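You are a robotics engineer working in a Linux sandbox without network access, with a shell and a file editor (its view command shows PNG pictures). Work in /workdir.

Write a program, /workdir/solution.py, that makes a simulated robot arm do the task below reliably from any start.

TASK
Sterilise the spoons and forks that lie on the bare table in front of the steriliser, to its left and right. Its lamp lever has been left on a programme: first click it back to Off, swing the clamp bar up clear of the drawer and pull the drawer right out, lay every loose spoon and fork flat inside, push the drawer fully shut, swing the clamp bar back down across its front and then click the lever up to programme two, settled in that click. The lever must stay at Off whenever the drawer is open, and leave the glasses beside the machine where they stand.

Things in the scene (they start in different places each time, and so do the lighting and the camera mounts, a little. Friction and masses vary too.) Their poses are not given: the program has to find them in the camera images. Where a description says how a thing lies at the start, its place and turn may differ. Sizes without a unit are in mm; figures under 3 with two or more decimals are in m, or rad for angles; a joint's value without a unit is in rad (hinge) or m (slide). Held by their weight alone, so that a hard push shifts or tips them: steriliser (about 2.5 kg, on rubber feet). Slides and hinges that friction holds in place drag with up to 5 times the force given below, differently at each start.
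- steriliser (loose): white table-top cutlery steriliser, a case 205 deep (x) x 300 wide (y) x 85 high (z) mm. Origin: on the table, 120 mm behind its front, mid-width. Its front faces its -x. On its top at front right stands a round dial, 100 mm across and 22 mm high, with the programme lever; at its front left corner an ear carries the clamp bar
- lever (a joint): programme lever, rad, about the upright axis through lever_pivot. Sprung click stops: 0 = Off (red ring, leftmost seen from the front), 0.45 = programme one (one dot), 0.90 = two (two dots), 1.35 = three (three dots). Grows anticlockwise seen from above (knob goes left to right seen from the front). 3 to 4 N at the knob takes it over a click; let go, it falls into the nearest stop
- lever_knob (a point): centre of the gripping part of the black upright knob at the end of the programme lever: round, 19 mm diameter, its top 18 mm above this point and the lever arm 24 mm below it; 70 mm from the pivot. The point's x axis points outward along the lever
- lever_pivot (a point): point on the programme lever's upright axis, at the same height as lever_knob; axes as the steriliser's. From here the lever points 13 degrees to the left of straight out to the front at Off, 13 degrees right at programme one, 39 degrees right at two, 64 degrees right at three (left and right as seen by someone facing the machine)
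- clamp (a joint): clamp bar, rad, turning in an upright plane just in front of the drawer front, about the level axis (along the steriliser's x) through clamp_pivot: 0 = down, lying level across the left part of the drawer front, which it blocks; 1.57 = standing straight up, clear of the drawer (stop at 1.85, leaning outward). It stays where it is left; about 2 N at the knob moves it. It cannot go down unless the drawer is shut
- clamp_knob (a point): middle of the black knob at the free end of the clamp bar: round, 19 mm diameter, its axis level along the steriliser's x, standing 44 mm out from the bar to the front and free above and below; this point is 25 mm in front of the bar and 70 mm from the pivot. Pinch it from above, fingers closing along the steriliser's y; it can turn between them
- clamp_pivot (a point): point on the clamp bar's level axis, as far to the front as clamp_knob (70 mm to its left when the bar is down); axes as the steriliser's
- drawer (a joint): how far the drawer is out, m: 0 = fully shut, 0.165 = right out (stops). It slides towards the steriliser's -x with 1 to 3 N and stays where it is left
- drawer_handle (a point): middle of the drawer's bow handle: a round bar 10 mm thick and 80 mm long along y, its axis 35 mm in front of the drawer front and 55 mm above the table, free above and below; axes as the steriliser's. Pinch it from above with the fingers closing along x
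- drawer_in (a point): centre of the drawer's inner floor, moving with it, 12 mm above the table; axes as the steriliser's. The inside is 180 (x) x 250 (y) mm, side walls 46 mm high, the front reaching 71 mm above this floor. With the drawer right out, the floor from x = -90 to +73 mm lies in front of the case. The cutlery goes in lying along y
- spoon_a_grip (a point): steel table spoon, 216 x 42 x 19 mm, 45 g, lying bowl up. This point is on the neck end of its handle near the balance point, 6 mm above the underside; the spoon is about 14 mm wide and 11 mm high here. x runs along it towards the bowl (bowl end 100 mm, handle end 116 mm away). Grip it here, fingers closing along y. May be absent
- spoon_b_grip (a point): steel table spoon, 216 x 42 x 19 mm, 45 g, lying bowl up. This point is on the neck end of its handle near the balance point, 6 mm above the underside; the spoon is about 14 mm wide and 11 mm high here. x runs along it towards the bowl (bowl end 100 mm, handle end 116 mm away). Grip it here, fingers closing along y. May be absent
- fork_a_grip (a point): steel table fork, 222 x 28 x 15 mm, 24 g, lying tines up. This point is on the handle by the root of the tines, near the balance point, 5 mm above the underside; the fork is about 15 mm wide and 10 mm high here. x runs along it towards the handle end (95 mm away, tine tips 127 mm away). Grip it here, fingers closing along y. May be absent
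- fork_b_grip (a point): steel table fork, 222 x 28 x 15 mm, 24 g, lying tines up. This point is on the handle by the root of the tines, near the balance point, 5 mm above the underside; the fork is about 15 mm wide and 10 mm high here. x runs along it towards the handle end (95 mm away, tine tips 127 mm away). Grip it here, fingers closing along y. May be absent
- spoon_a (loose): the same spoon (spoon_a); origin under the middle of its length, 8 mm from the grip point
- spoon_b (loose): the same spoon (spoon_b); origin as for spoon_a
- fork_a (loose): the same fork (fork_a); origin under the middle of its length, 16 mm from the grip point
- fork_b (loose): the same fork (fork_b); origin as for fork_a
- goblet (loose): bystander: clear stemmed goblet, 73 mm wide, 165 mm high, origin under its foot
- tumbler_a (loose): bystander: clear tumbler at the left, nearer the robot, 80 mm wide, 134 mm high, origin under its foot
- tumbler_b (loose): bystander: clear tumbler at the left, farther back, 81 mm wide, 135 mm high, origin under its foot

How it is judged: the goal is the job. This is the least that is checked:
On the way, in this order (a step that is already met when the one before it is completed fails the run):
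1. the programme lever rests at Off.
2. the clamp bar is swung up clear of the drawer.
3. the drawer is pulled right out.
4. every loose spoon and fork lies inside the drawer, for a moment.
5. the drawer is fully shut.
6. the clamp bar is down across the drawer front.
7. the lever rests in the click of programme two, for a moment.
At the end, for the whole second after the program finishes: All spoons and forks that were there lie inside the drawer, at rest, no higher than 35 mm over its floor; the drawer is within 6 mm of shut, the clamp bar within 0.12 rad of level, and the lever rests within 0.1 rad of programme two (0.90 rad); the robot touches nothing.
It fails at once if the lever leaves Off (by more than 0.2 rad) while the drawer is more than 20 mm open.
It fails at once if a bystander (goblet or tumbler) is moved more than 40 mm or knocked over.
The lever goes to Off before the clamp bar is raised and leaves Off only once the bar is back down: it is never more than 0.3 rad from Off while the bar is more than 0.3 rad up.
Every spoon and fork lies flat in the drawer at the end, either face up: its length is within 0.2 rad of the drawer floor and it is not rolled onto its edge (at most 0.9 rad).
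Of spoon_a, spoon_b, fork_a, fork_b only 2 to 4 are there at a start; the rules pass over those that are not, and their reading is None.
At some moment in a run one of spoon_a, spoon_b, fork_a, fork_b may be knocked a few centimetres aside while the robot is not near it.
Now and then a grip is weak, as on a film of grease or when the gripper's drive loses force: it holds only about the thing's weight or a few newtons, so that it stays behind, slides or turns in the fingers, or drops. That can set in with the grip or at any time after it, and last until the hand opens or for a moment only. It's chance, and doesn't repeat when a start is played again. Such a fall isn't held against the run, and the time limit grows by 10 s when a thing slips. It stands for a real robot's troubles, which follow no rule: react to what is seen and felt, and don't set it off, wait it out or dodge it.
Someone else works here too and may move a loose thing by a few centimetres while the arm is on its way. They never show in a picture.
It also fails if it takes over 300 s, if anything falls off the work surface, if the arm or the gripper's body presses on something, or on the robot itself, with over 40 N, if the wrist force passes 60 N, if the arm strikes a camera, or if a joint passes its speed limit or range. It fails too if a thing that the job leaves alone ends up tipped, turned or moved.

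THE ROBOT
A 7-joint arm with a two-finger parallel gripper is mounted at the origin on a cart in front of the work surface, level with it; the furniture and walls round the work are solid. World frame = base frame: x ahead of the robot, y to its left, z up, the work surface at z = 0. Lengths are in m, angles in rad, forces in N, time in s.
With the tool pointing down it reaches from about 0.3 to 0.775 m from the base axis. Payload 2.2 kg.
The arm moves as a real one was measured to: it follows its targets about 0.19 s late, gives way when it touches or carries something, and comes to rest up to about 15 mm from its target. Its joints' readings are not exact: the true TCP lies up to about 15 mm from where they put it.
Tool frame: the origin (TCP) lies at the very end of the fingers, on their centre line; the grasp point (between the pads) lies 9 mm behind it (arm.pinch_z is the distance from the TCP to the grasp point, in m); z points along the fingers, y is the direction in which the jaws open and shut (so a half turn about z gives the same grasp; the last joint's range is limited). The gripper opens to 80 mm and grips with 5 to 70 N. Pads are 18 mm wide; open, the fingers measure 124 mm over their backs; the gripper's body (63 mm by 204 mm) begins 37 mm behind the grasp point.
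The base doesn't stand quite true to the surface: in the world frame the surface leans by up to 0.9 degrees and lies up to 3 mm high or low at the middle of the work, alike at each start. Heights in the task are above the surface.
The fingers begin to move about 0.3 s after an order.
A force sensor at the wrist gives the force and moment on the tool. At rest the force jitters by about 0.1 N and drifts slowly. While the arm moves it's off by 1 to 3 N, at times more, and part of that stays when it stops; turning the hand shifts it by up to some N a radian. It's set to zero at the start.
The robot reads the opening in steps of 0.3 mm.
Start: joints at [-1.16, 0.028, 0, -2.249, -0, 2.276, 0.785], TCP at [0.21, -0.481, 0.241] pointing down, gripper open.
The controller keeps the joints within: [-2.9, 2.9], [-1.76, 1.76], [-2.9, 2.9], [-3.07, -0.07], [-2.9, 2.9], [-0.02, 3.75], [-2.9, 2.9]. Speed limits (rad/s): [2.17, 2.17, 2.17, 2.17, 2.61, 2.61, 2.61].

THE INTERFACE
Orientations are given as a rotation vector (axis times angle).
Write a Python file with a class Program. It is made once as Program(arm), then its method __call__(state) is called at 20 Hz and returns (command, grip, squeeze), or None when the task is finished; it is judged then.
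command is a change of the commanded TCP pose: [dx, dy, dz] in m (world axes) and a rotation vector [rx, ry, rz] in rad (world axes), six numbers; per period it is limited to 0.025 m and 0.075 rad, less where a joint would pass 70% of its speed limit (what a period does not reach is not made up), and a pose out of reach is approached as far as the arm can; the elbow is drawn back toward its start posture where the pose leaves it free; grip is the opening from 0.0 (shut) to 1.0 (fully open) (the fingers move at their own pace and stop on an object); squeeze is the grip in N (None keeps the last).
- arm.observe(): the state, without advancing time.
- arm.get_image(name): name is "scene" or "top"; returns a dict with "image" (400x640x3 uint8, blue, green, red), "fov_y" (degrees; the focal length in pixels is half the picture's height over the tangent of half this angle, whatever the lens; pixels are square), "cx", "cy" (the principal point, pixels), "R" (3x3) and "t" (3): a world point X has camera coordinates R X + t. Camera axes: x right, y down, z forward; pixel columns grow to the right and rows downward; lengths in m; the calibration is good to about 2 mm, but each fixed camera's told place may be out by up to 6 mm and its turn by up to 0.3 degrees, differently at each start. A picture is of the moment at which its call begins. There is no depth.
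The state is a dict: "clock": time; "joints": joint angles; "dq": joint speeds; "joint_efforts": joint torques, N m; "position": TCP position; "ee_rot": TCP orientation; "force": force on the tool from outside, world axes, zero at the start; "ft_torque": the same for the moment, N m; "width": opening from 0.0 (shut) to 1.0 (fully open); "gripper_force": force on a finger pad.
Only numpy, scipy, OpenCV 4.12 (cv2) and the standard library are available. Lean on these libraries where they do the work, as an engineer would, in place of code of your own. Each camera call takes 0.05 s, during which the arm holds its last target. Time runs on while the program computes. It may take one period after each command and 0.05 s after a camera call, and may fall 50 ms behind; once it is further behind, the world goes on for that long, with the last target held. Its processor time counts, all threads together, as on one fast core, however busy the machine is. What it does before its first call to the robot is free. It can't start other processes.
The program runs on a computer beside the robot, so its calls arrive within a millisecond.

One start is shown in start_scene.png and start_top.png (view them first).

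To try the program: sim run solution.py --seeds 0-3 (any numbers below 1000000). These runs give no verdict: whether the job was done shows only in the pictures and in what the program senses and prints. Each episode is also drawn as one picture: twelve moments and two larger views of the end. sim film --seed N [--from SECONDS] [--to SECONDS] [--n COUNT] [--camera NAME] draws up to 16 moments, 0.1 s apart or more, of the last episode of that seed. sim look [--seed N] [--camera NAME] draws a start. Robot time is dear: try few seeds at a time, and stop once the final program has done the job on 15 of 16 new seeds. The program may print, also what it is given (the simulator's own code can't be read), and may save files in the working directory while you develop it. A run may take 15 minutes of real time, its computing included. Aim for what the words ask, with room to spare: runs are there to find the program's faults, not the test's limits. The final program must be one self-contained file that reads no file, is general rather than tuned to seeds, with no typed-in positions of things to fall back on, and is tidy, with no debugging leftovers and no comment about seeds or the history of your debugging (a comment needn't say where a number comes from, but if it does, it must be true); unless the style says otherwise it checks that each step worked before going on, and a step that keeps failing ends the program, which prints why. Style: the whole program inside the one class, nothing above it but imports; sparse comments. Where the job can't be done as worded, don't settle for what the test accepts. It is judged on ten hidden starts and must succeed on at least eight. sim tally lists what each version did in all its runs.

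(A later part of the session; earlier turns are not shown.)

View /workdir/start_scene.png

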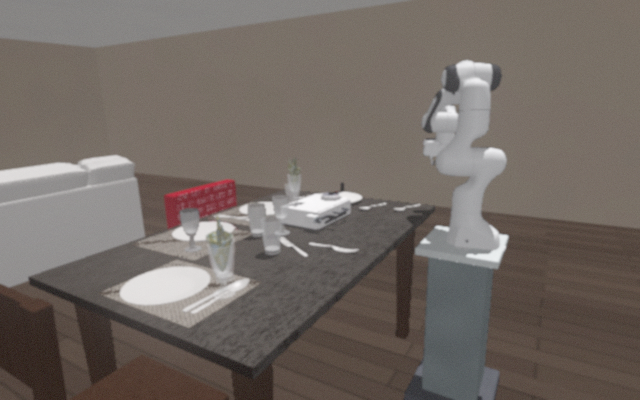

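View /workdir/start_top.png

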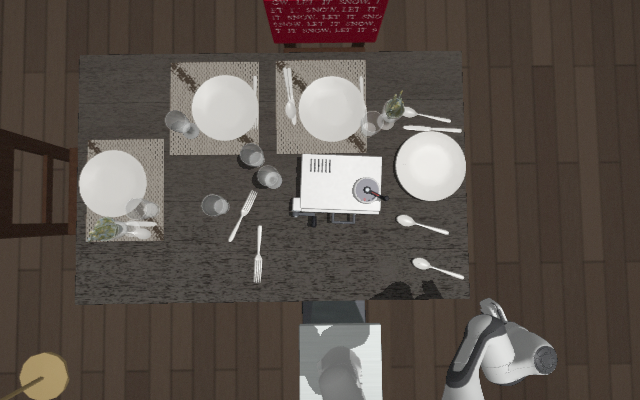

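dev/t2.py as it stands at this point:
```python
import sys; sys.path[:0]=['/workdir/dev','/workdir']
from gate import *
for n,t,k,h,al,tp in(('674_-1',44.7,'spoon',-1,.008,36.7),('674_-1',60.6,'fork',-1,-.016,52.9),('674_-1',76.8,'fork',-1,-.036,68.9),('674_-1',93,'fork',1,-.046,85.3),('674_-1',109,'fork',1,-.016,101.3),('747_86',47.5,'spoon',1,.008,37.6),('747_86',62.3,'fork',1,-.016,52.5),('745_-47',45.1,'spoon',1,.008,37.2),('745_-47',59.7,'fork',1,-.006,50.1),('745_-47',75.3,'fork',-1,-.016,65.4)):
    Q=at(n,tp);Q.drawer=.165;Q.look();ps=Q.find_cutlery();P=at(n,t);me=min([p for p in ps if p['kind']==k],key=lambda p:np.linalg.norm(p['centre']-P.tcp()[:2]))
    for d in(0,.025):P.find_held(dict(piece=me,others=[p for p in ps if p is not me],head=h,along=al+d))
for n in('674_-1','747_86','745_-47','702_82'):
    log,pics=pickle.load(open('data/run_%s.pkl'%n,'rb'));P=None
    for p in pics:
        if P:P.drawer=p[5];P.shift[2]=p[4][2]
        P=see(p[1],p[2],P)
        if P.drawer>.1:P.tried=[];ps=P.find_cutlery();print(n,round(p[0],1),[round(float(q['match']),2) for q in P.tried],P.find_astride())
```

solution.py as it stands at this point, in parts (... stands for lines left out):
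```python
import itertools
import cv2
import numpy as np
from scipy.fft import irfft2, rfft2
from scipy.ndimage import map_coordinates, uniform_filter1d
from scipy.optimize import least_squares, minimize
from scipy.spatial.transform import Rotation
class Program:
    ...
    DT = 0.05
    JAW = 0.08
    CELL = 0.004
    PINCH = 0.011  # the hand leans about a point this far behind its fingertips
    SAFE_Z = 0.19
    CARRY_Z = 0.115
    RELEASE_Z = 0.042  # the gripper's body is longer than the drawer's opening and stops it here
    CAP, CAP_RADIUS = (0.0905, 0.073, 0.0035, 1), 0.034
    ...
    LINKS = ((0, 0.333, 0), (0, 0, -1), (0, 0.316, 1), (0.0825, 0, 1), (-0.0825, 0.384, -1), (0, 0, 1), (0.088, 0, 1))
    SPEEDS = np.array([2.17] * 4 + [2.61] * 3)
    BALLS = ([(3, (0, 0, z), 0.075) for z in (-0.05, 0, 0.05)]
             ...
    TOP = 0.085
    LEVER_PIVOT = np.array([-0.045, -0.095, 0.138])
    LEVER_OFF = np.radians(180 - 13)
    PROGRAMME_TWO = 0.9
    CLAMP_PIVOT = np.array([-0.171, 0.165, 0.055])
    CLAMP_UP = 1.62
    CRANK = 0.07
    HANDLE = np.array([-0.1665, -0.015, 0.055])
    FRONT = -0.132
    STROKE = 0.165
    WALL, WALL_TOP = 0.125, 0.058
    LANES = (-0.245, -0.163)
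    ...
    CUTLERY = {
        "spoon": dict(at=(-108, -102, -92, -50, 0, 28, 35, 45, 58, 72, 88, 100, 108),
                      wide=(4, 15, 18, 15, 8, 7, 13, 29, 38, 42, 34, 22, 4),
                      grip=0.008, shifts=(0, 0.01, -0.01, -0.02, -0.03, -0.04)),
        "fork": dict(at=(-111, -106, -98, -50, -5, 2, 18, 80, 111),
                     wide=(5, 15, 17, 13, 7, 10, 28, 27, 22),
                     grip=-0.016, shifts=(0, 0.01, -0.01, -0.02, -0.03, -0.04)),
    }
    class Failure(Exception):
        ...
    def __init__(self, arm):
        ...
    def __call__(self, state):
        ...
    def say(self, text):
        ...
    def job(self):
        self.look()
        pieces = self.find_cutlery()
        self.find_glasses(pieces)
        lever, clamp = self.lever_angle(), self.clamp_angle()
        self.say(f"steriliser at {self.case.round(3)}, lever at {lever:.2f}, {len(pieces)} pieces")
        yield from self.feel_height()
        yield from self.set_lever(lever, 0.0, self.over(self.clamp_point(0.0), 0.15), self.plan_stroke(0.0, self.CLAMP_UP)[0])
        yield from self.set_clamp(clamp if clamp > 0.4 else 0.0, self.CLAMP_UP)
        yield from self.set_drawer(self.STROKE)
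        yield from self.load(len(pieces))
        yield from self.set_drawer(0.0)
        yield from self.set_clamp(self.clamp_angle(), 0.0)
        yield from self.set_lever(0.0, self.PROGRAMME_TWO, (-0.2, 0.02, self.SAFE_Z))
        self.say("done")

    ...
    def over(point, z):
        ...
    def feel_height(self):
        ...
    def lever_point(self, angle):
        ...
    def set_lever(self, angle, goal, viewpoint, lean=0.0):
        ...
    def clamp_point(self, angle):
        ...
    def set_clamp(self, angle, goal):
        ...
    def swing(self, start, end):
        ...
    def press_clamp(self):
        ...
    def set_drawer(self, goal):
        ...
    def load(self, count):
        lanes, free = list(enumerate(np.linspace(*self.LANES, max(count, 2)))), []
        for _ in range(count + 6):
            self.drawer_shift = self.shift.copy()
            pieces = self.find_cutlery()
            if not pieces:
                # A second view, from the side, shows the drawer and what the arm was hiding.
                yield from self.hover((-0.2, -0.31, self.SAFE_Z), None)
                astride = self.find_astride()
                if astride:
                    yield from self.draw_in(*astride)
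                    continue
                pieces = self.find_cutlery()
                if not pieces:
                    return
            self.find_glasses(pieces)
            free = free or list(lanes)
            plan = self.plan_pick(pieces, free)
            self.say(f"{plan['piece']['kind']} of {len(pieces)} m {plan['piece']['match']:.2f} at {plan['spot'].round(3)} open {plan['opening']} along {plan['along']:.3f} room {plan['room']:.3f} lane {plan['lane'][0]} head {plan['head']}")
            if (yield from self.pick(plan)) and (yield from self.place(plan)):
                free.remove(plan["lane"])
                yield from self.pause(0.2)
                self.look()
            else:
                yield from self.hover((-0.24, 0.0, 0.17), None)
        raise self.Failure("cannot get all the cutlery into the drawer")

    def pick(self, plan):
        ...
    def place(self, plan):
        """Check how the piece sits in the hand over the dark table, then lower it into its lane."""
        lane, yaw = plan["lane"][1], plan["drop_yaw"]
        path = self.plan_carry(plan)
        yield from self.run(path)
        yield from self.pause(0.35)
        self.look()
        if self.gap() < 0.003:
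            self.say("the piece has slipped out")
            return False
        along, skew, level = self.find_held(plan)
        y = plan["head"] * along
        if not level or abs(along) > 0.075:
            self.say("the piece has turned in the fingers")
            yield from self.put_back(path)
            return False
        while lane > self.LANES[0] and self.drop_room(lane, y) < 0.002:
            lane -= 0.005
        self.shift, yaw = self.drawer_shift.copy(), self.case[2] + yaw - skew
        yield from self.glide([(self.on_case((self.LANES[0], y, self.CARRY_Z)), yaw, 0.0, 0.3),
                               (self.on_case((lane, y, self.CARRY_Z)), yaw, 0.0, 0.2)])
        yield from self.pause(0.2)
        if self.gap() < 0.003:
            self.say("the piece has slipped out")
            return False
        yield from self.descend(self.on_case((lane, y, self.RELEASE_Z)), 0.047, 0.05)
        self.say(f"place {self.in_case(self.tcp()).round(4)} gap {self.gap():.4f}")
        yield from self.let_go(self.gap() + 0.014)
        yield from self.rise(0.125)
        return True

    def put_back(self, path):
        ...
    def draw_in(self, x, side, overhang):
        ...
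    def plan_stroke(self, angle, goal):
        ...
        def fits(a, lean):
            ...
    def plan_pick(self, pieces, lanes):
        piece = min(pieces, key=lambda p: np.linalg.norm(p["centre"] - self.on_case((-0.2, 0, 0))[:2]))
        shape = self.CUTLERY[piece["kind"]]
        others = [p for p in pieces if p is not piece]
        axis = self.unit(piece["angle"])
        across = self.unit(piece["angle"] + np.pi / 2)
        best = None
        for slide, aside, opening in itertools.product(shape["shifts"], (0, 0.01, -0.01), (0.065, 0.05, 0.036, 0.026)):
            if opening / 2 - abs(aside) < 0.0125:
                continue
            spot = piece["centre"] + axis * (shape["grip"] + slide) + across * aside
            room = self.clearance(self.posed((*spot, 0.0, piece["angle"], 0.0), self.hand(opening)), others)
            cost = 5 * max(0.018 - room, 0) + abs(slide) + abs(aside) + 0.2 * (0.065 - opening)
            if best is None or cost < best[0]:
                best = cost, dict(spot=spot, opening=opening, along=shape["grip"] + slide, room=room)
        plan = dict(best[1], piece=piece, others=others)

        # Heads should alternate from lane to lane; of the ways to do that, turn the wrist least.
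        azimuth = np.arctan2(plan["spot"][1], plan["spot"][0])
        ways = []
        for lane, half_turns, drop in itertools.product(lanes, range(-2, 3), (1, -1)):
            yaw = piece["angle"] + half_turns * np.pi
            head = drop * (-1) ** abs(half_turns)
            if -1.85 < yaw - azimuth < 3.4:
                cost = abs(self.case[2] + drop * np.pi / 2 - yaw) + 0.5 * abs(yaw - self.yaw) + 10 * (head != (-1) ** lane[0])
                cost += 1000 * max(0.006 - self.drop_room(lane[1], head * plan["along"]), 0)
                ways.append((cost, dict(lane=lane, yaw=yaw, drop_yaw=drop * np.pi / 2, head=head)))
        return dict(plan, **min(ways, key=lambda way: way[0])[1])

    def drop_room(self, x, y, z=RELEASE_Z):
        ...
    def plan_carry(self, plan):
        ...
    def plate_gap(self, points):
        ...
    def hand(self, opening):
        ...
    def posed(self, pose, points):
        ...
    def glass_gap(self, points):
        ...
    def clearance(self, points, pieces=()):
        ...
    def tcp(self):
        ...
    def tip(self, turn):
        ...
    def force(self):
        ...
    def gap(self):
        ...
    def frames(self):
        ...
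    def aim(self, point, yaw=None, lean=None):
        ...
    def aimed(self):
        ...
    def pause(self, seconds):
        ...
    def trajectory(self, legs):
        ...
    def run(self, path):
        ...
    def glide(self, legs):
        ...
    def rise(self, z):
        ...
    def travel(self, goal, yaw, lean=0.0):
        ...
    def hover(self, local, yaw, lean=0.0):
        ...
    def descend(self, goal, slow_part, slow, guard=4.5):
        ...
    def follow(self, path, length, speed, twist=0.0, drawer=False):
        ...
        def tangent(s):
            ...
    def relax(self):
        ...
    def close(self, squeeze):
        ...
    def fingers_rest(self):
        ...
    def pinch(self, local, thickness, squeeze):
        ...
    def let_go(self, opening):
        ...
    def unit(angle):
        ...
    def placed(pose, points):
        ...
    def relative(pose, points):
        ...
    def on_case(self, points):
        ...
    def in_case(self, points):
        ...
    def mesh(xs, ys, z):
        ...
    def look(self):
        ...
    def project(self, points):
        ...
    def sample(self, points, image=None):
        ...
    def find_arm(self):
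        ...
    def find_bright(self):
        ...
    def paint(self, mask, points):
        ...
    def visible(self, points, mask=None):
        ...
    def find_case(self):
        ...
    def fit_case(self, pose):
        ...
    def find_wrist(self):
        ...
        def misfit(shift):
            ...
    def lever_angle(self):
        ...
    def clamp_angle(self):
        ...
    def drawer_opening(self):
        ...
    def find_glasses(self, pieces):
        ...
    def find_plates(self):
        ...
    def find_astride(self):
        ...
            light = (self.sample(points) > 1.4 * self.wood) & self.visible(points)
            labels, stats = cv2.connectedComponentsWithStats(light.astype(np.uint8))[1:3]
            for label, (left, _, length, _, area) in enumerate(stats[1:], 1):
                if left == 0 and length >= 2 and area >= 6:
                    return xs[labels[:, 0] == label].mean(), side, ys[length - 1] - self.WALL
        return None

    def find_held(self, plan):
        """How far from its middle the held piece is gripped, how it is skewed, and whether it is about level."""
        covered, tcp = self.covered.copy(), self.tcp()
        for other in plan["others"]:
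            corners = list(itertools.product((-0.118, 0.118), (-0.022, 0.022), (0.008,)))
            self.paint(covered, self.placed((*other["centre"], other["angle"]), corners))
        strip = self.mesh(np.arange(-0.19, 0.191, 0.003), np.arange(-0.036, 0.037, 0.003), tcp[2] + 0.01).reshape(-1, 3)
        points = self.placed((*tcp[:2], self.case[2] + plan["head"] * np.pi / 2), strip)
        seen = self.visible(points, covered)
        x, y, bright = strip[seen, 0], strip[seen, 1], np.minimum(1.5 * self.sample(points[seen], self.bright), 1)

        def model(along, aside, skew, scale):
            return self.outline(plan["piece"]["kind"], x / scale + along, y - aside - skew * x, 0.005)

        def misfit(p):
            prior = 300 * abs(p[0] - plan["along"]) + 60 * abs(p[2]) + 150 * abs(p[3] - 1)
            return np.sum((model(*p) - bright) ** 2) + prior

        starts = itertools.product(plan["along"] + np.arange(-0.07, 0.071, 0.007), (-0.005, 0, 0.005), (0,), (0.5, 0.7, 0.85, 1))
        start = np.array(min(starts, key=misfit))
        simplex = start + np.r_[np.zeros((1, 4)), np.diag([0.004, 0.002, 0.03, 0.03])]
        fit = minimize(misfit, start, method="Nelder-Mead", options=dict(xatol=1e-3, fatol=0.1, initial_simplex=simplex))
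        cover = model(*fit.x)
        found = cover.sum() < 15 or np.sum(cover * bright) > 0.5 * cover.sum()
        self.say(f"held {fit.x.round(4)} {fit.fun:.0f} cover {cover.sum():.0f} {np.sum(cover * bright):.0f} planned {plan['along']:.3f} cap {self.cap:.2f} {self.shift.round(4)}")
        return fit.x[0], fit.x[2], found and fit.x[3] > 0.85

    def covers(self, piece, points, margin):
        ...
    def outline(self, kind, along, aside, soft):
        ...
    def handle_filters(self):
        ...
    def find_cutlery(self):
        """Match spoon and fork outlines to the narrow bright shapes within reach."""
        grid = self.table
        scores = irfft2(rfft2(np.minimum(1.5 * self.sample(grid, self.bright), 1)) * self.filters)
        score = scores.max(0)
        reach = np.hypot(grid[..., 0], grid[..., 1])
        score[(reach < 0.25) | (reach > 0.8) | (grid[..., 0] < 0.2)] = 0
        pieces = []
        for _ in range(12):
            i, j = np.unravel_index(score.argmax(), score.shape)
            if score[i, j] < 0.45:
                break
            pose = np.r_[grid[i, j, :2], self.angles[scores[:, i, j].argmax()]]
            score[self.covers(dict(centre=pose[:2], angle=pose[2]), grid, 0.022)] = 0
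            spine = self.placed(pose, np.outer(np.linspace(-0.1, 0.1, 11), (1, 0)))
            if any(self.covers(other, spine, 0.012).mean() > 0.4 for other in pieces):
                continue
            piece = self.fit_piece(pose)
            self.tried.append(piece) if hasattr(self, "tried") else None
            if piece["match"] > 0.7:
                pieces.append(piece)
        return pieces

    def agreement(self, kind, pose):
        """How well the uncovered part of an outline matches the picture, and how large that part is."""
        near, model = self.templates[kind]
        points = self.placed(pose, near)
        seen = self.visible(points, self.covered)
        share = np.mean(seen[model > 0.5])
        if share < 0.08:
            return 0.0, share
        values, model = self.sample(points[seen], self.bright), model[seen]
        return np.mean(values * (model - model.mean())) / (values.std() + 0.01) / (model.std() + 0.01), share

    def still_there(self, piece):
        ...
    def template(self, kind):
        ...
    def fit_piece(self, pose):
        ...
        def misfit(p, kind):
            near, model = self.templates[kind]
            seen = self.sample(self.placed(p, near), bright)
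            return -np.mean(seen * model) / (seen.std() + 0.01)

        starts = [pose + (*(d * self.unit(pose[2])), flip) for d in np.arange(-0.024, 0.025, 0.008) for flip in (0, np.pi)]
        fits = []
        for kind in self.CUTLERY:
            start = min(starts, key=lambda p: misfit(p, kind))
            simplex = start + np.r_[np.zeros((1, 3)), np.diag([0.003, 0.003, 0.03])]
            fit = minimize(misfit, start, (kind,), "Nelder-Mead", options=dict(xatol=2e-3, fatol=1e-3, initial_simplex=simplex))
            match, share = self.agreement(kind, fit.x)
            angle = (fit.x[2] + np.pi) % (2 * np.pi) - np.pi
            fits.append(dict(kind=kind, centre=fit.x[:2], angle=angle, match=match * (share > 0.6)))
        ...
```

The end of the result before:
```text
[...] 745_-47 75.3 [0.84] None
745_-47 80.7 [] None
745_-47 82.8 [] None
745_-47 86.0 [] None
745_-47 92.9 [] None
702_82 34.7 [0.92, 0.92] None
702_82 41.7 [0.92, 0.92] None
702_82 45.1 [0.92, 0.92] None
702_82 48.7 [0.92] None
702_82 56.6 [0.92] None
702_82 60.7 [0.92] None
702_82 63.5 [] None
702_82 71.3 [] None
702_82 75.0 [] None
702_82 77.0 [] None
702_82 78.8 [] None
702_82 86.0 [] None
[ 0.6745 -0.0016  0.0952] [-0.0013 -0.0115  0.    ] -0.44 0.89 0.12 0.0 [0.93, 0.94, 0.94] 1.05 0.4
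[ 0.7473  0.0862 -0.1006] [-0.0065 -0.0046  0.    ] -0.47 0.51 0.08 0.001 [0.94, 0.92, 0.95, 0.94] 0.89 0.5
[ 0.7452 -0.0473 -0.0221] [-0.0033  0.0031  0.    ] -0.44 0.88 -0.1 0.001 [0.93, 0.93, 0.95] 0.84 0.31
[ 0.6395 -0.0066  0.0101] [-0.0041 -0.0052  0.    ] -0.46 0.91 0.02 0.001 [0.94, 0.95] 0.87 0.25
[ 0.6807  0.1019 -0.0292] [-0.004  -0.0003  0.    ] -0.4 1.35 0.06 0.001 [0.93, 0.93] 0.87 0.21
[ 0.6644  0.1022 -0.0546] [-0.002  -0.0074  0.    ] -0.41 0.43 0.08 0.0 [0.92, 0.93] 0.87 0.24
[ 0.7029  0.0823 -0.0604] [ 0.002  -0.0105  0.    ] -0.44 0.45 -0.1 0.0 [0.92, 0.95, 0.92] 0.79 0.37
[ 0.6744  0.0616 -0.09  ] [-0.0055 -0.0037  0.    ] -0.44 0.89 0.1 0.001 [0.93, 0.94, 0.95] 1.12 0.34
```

```bash
cd /workdir; python3 - <<'E'
s=open('solution.py').read()
def cut(s,a,b,new):
    i=s.index(a); j=s.index(b,i); return s[:i]+new+s[j:]
def rep(s,a,b):
    assert a in s,a
    return s.replace(a,b)
s=cut(s,"        covered, tcp = self.covered.copy()","        strip =","        covered, tcp = np.maximum(self.covered, plan[\"clutter\"]), self.tcp()\n")
s=rep(s,"piece=piece, others=others)","piece=piece, clutter=self.find_clutter(piece))")
s=rep(s,"    def find_held(",'''    def find_clutter(self, piece):
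        """A mask of the bright things on the table other than this piece."""
        own = np.zeros_like(self.grey)
        shape = self.CUTLERY[piece["kind"]]
        for k in range(len(shape["at"]) - 1):
            corners = [(shape["at"][i] * 0.00104, side * (shape["wide"][i] / 2000 + 0.004), 0.008) for i in (k, k + 1) for side in (1, -1)]
            self.paint(own, self.placed((*piece["centre"], piece["angle"]), corners))
        return cv2.dilate((self.bright > 0.4) * (1 - own), np.ones((3, 3), np.uint8))

    def find_held(''')
s=rep(s,'''            fits.append(dict(kind=kind, centre=fit.x[:2], angle=angle, match=match * (share > 0.6)))''','''            near, model = self.templates[kind]
            fill = self.sample(self.placed(fit.x, near[model > 1]), self.bright).mean()
            fits.append(dict(kind=kind, centre=fit.x[:2], angle=angle, match=match * (share > 0.6), fill=fill))''')
s=rep(s,'if piece["match"] > 0.7:','if piece["match"] > 0.7 or (piece["match"] > 0.45 and piece["fill"] > 0.8):')
s=rep(s,"self.load(len(pieces))",'self.load(sum(piece["match"] > 0.8 for piece in pieces))')
s=rep(s,"        for _ in range(count + 6):","        self.loaded = 0\n        for _ in range(count + 8):")
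s=rep(s,'''                if not pieces:
                    return
''','''                if not pieces and self.loaded < count:
                    raise self.Failure("a piece is neither on the table nor known to be in the drawer")
                if not pieces:
                    return
''')
s=rep(s,'''        yield from self.pause(0.2)
        if self.gap() < 0.003:
            self.say("the piece has slipped out")''','''        yield from self.pause(0.2)
        self.loaded += 1
        if self.gap() < 0.003:
            self.say("the piece has slipped out by the drawer")''')
open('solution.py','w').write(s)
s=open('dev/t2.py').read()
s=s.replace("others=[p for p in ps if p is not me]","clutter=Q.find_clutter(me)").replace("[round(float(q['match']),2) for q in P.tried]","[(round(float(q['match']),2),round(float(q['fill']),2)) for q in P.tried]").replace("for d in(0,.025)","for d in(.025,)")
s+='''
log,pics=pickle.load(open('data/ex1_639.pkl','rb'))[:2];P=None
for t,st,c,sc in pics:
    P=see(st,c,P);P.tried=[];P.find_cutlery();print(t,[(round(float(q['match']),2),round(float(q['fill']),2)) for q in P.tried])
for d in caps:
    P=see(d['st'],d['top'][0]);P.tried=[];P.find_cutlery();print([(round(float(q['match']),2),round(float(q['fill']),2)) for q in P.tried])
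'''
open('dev/t2.py','w').write(s)
E
OPENBLAS_NUM_THREADS=1 python3 dev/t2.py | grep -v '\[\] None'
```

```text
[ 44.7 s] held [ 0.0132 -0.0006 -0.0355  1.    ] 12 cover 61 47 planned 0.033 cap -0.44 [ 0.0023 -0.0122  0.0012]
[ 60.6 s] held [-0.0369 -0.0126  0.0002  1.    ] 116 cover 138 132 planned 0.009 cap -0.43 [ 0.0031 -0.0123  0.0012]
[ 76.8 s] held [-0.037  -0.0143  0.0002  0.9999] 110 cover 144 135 planned -0.011 cap -0.45 [ 0.003  -0.012   0.0012]
[ 93.0 s] held [-0.0431 -0.004  -0.0593  1.0002] 23 cover 289 260 planned -0.021 cap -0.50 [ 0.0064 -0.0051  0.0012]
[109.0 s] held [-0.0147 -0.0021  0.0069  0.9999] 16 cover 243 217 planned 0.009 cap -0.44 [ 0.0057 -0.0053  0.0012]
[ 47.5 s] held [ 0.0087  0.001  -0.      1.0264] 20 cover 179 154 planned 0.033 cap -0.40 [-0.     -0.0026  0.0034]
[ 62.3 s] held [-0.0156  0.0002 -0.0043  1.0011] 26 cover 213 169 planned 0.009 cap -0.42 [-0.0007 -0.0022  0.0034]
[ 45.1 s] held [ 0.0057 -0.0013 -0.0002  0.9902] 22 cover 251 222 planned 0.033 cap -0.41 [-0.0007  0.0008  0.0014]
[ 59.7 s] held [-0.002  -0.0017  0.02    0.9999] 24 cover 231 206 planned 0.019 cap -0.55 [0.0042 0.0049 0.0014]
[ 75.3 s] held [-0.0122  0.004  -0.0183  0.9944] 36 cover 351 313 planned 0.009 cap -0.64 [0.0056 0.0042 0.0014]
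674_-1 38.8 [(0.93, 0.88), (0.93, 0.77), (0.0, 0.24)] None
674_-1 44.7 [(0.93, 0.88)] None
674_-1 52.9 [(0.93, 0.88), (0.78, 0.83), (0.59, 0.78), (0.29, 0.5)] None
674_-1 54.8 [(0.93, 0.88)] None
674_-1 60.6 [(0.93, 0.88)] None
674_-1 68.9 [(0.93, 0.88), (0.84, 0.91), (0.87, 0.98)] None
674_-1 71.1 [(0.93, 0.88)] None
674_-1 76.8 [(0.93, 0.88)] None
674_-1 85.3 [(0.93, 0.88), (0.52, 0.62), (0.57, 0.65)] None
674_-1 87.5 [(0.52, 0.62), (0.57, 0.65)] None
674_-1 93.0 [(0.52, 0.63), (0.57, 0.65), (0.83, 0.56)] None
674_-1 101.3 [(0.93, 0.9), (0.52, 0.62), (0.57, 0.65)] None
674_-1 103.6 [(0.52, 0.62), (0.57, 0.66)] None
674_-1 109.0 [(0.52, 0.62), (0.57, 0.65), (0.72, 0.5)] None
674_-1 114.2 [(0.52, 0.62), (0.57, 0.66)] None
747_86 41.3 [(0.94, 0.92), (0.94, 0.97), (0.62, 0.61)] None
747_86 47.5 [(0.94, 0.92), (0.94, 0.97), (0.67, 0.42)] None
747_86 52.5 [(0.94, 0.92), (0.92, 0.93), (0.94, 0.97)] None
747_86 56.2 [(0.94, 0.92), (0.94, 0.97), (0.63, 0.64)] None
747_86 62.3 [(0.94, 0.92), (0.94, 0.97)] None
747_86 67.5 [(0.94, 0.92), (0.94, 0.97)] None
747_86 72.8 [(0.94, 0.91), (0.93, 0.84)] None
747_86 78.1 [(0.94, 0.91), (0.93, 0.84)] None
747_86 83.4 [(0.94, 0.91), (0.93, 0.84)] None
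747_86 88.6 [(0.94, 0.91), (0.93, 0.84)] None
747_86 93.9 [(0.94, 0.92), (0.93, 0.84)] None
747_86 99.2 [(0.94, 0.91), (0.93, 0.84)] None
747_86 104.5 [(0.94, 0.91), (0.93, 0.84)] None
747_86 109.8 [(0.94, 0.91), (0.93, 0.84)] None
745_-47 39.2 [(0.93, 0.9), (0.93, 0.9)] None
745_-47 45.1 [(0.93, 0.9), (0.93, 0.9)] None
745_-47 50.1 [(0.93, 0.9), (0.93, 0.9)] None
745_-47 59.7 [(0.93, 0.9), (0.0, 0.42)] None
745_-47 65.4 [(0.93, 0.9)] None
745_-47 68.5 [(0.51, 0.43)] None
745_-47 75.3 [(0.84, 0.7)] None
702_82 34.7 [(0.92, 0.87), (0.92, 0.63)] None
702_82 41.7 [(0.92, 0.87), (0.92, 0.86)] None
702_82 45.1 [(0.92, 0.87), (0.92, 0.86)] None
702_82 48.7 [(0.92, 0.86)] None
702_82 56.6 [(0.92, 0.86)] None
702_82 60.7 [(0.92, 0.86)] None
 [(0.94, 0.98), (0.95, 0.96)]
m0 [(0.94, 0.98)]
m1 [(0.94, 0.98)]
m2 [(0.94, 0.98)]
m3 [(0.94, 0.98)]
m4 [(0.94, 0.98), (0.95, 0.96)]
m5 [(0.94, 0.98), (0.95, 0.96)]
m6 [(0.94, 0.98), (0.95, 0.96)]
m7 [(0.94, 0.98), (0.95, 0.96)]
case [(0.94, 0.98), (0.95, 0.96)]
cknob [(0.94, 0.98), (0.95, 0.96)]
cknob [(0.94, 0.98), (0.95, 0.96)]
hub [(0.94, 0.98), (0.95, 0.96)]
n0 [(0.95, 0.96), (0.93, 0.71)]
n1 [(0.94, 0.98), (0.95, 0.96)]
n2 [(0.95, 0.96), (0.91, 0.94)]
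[(0.93, 0.88), (0.94, 0.89), (0.94, 0.97)]
[(0.94, 0.91), (0.92, 0.93), (0.95, 0.97), (0.94, 0.97)]
[(0.93, 0.9), (0.93, 0.92), (0.95, 0.96)]
[(0.94, 0.98), (0.95, 0.96)]
[(0.93, 0.87), (0.93, 0.9)]
[(0.92, 0.86), (0.93, 0.88)]
[(0.92, 0.88), (0.95, 0.96), (0.92, 0.86)]
[(0.93, 0.9), (0.94, 0.92), (0.95, 0.98)]
```

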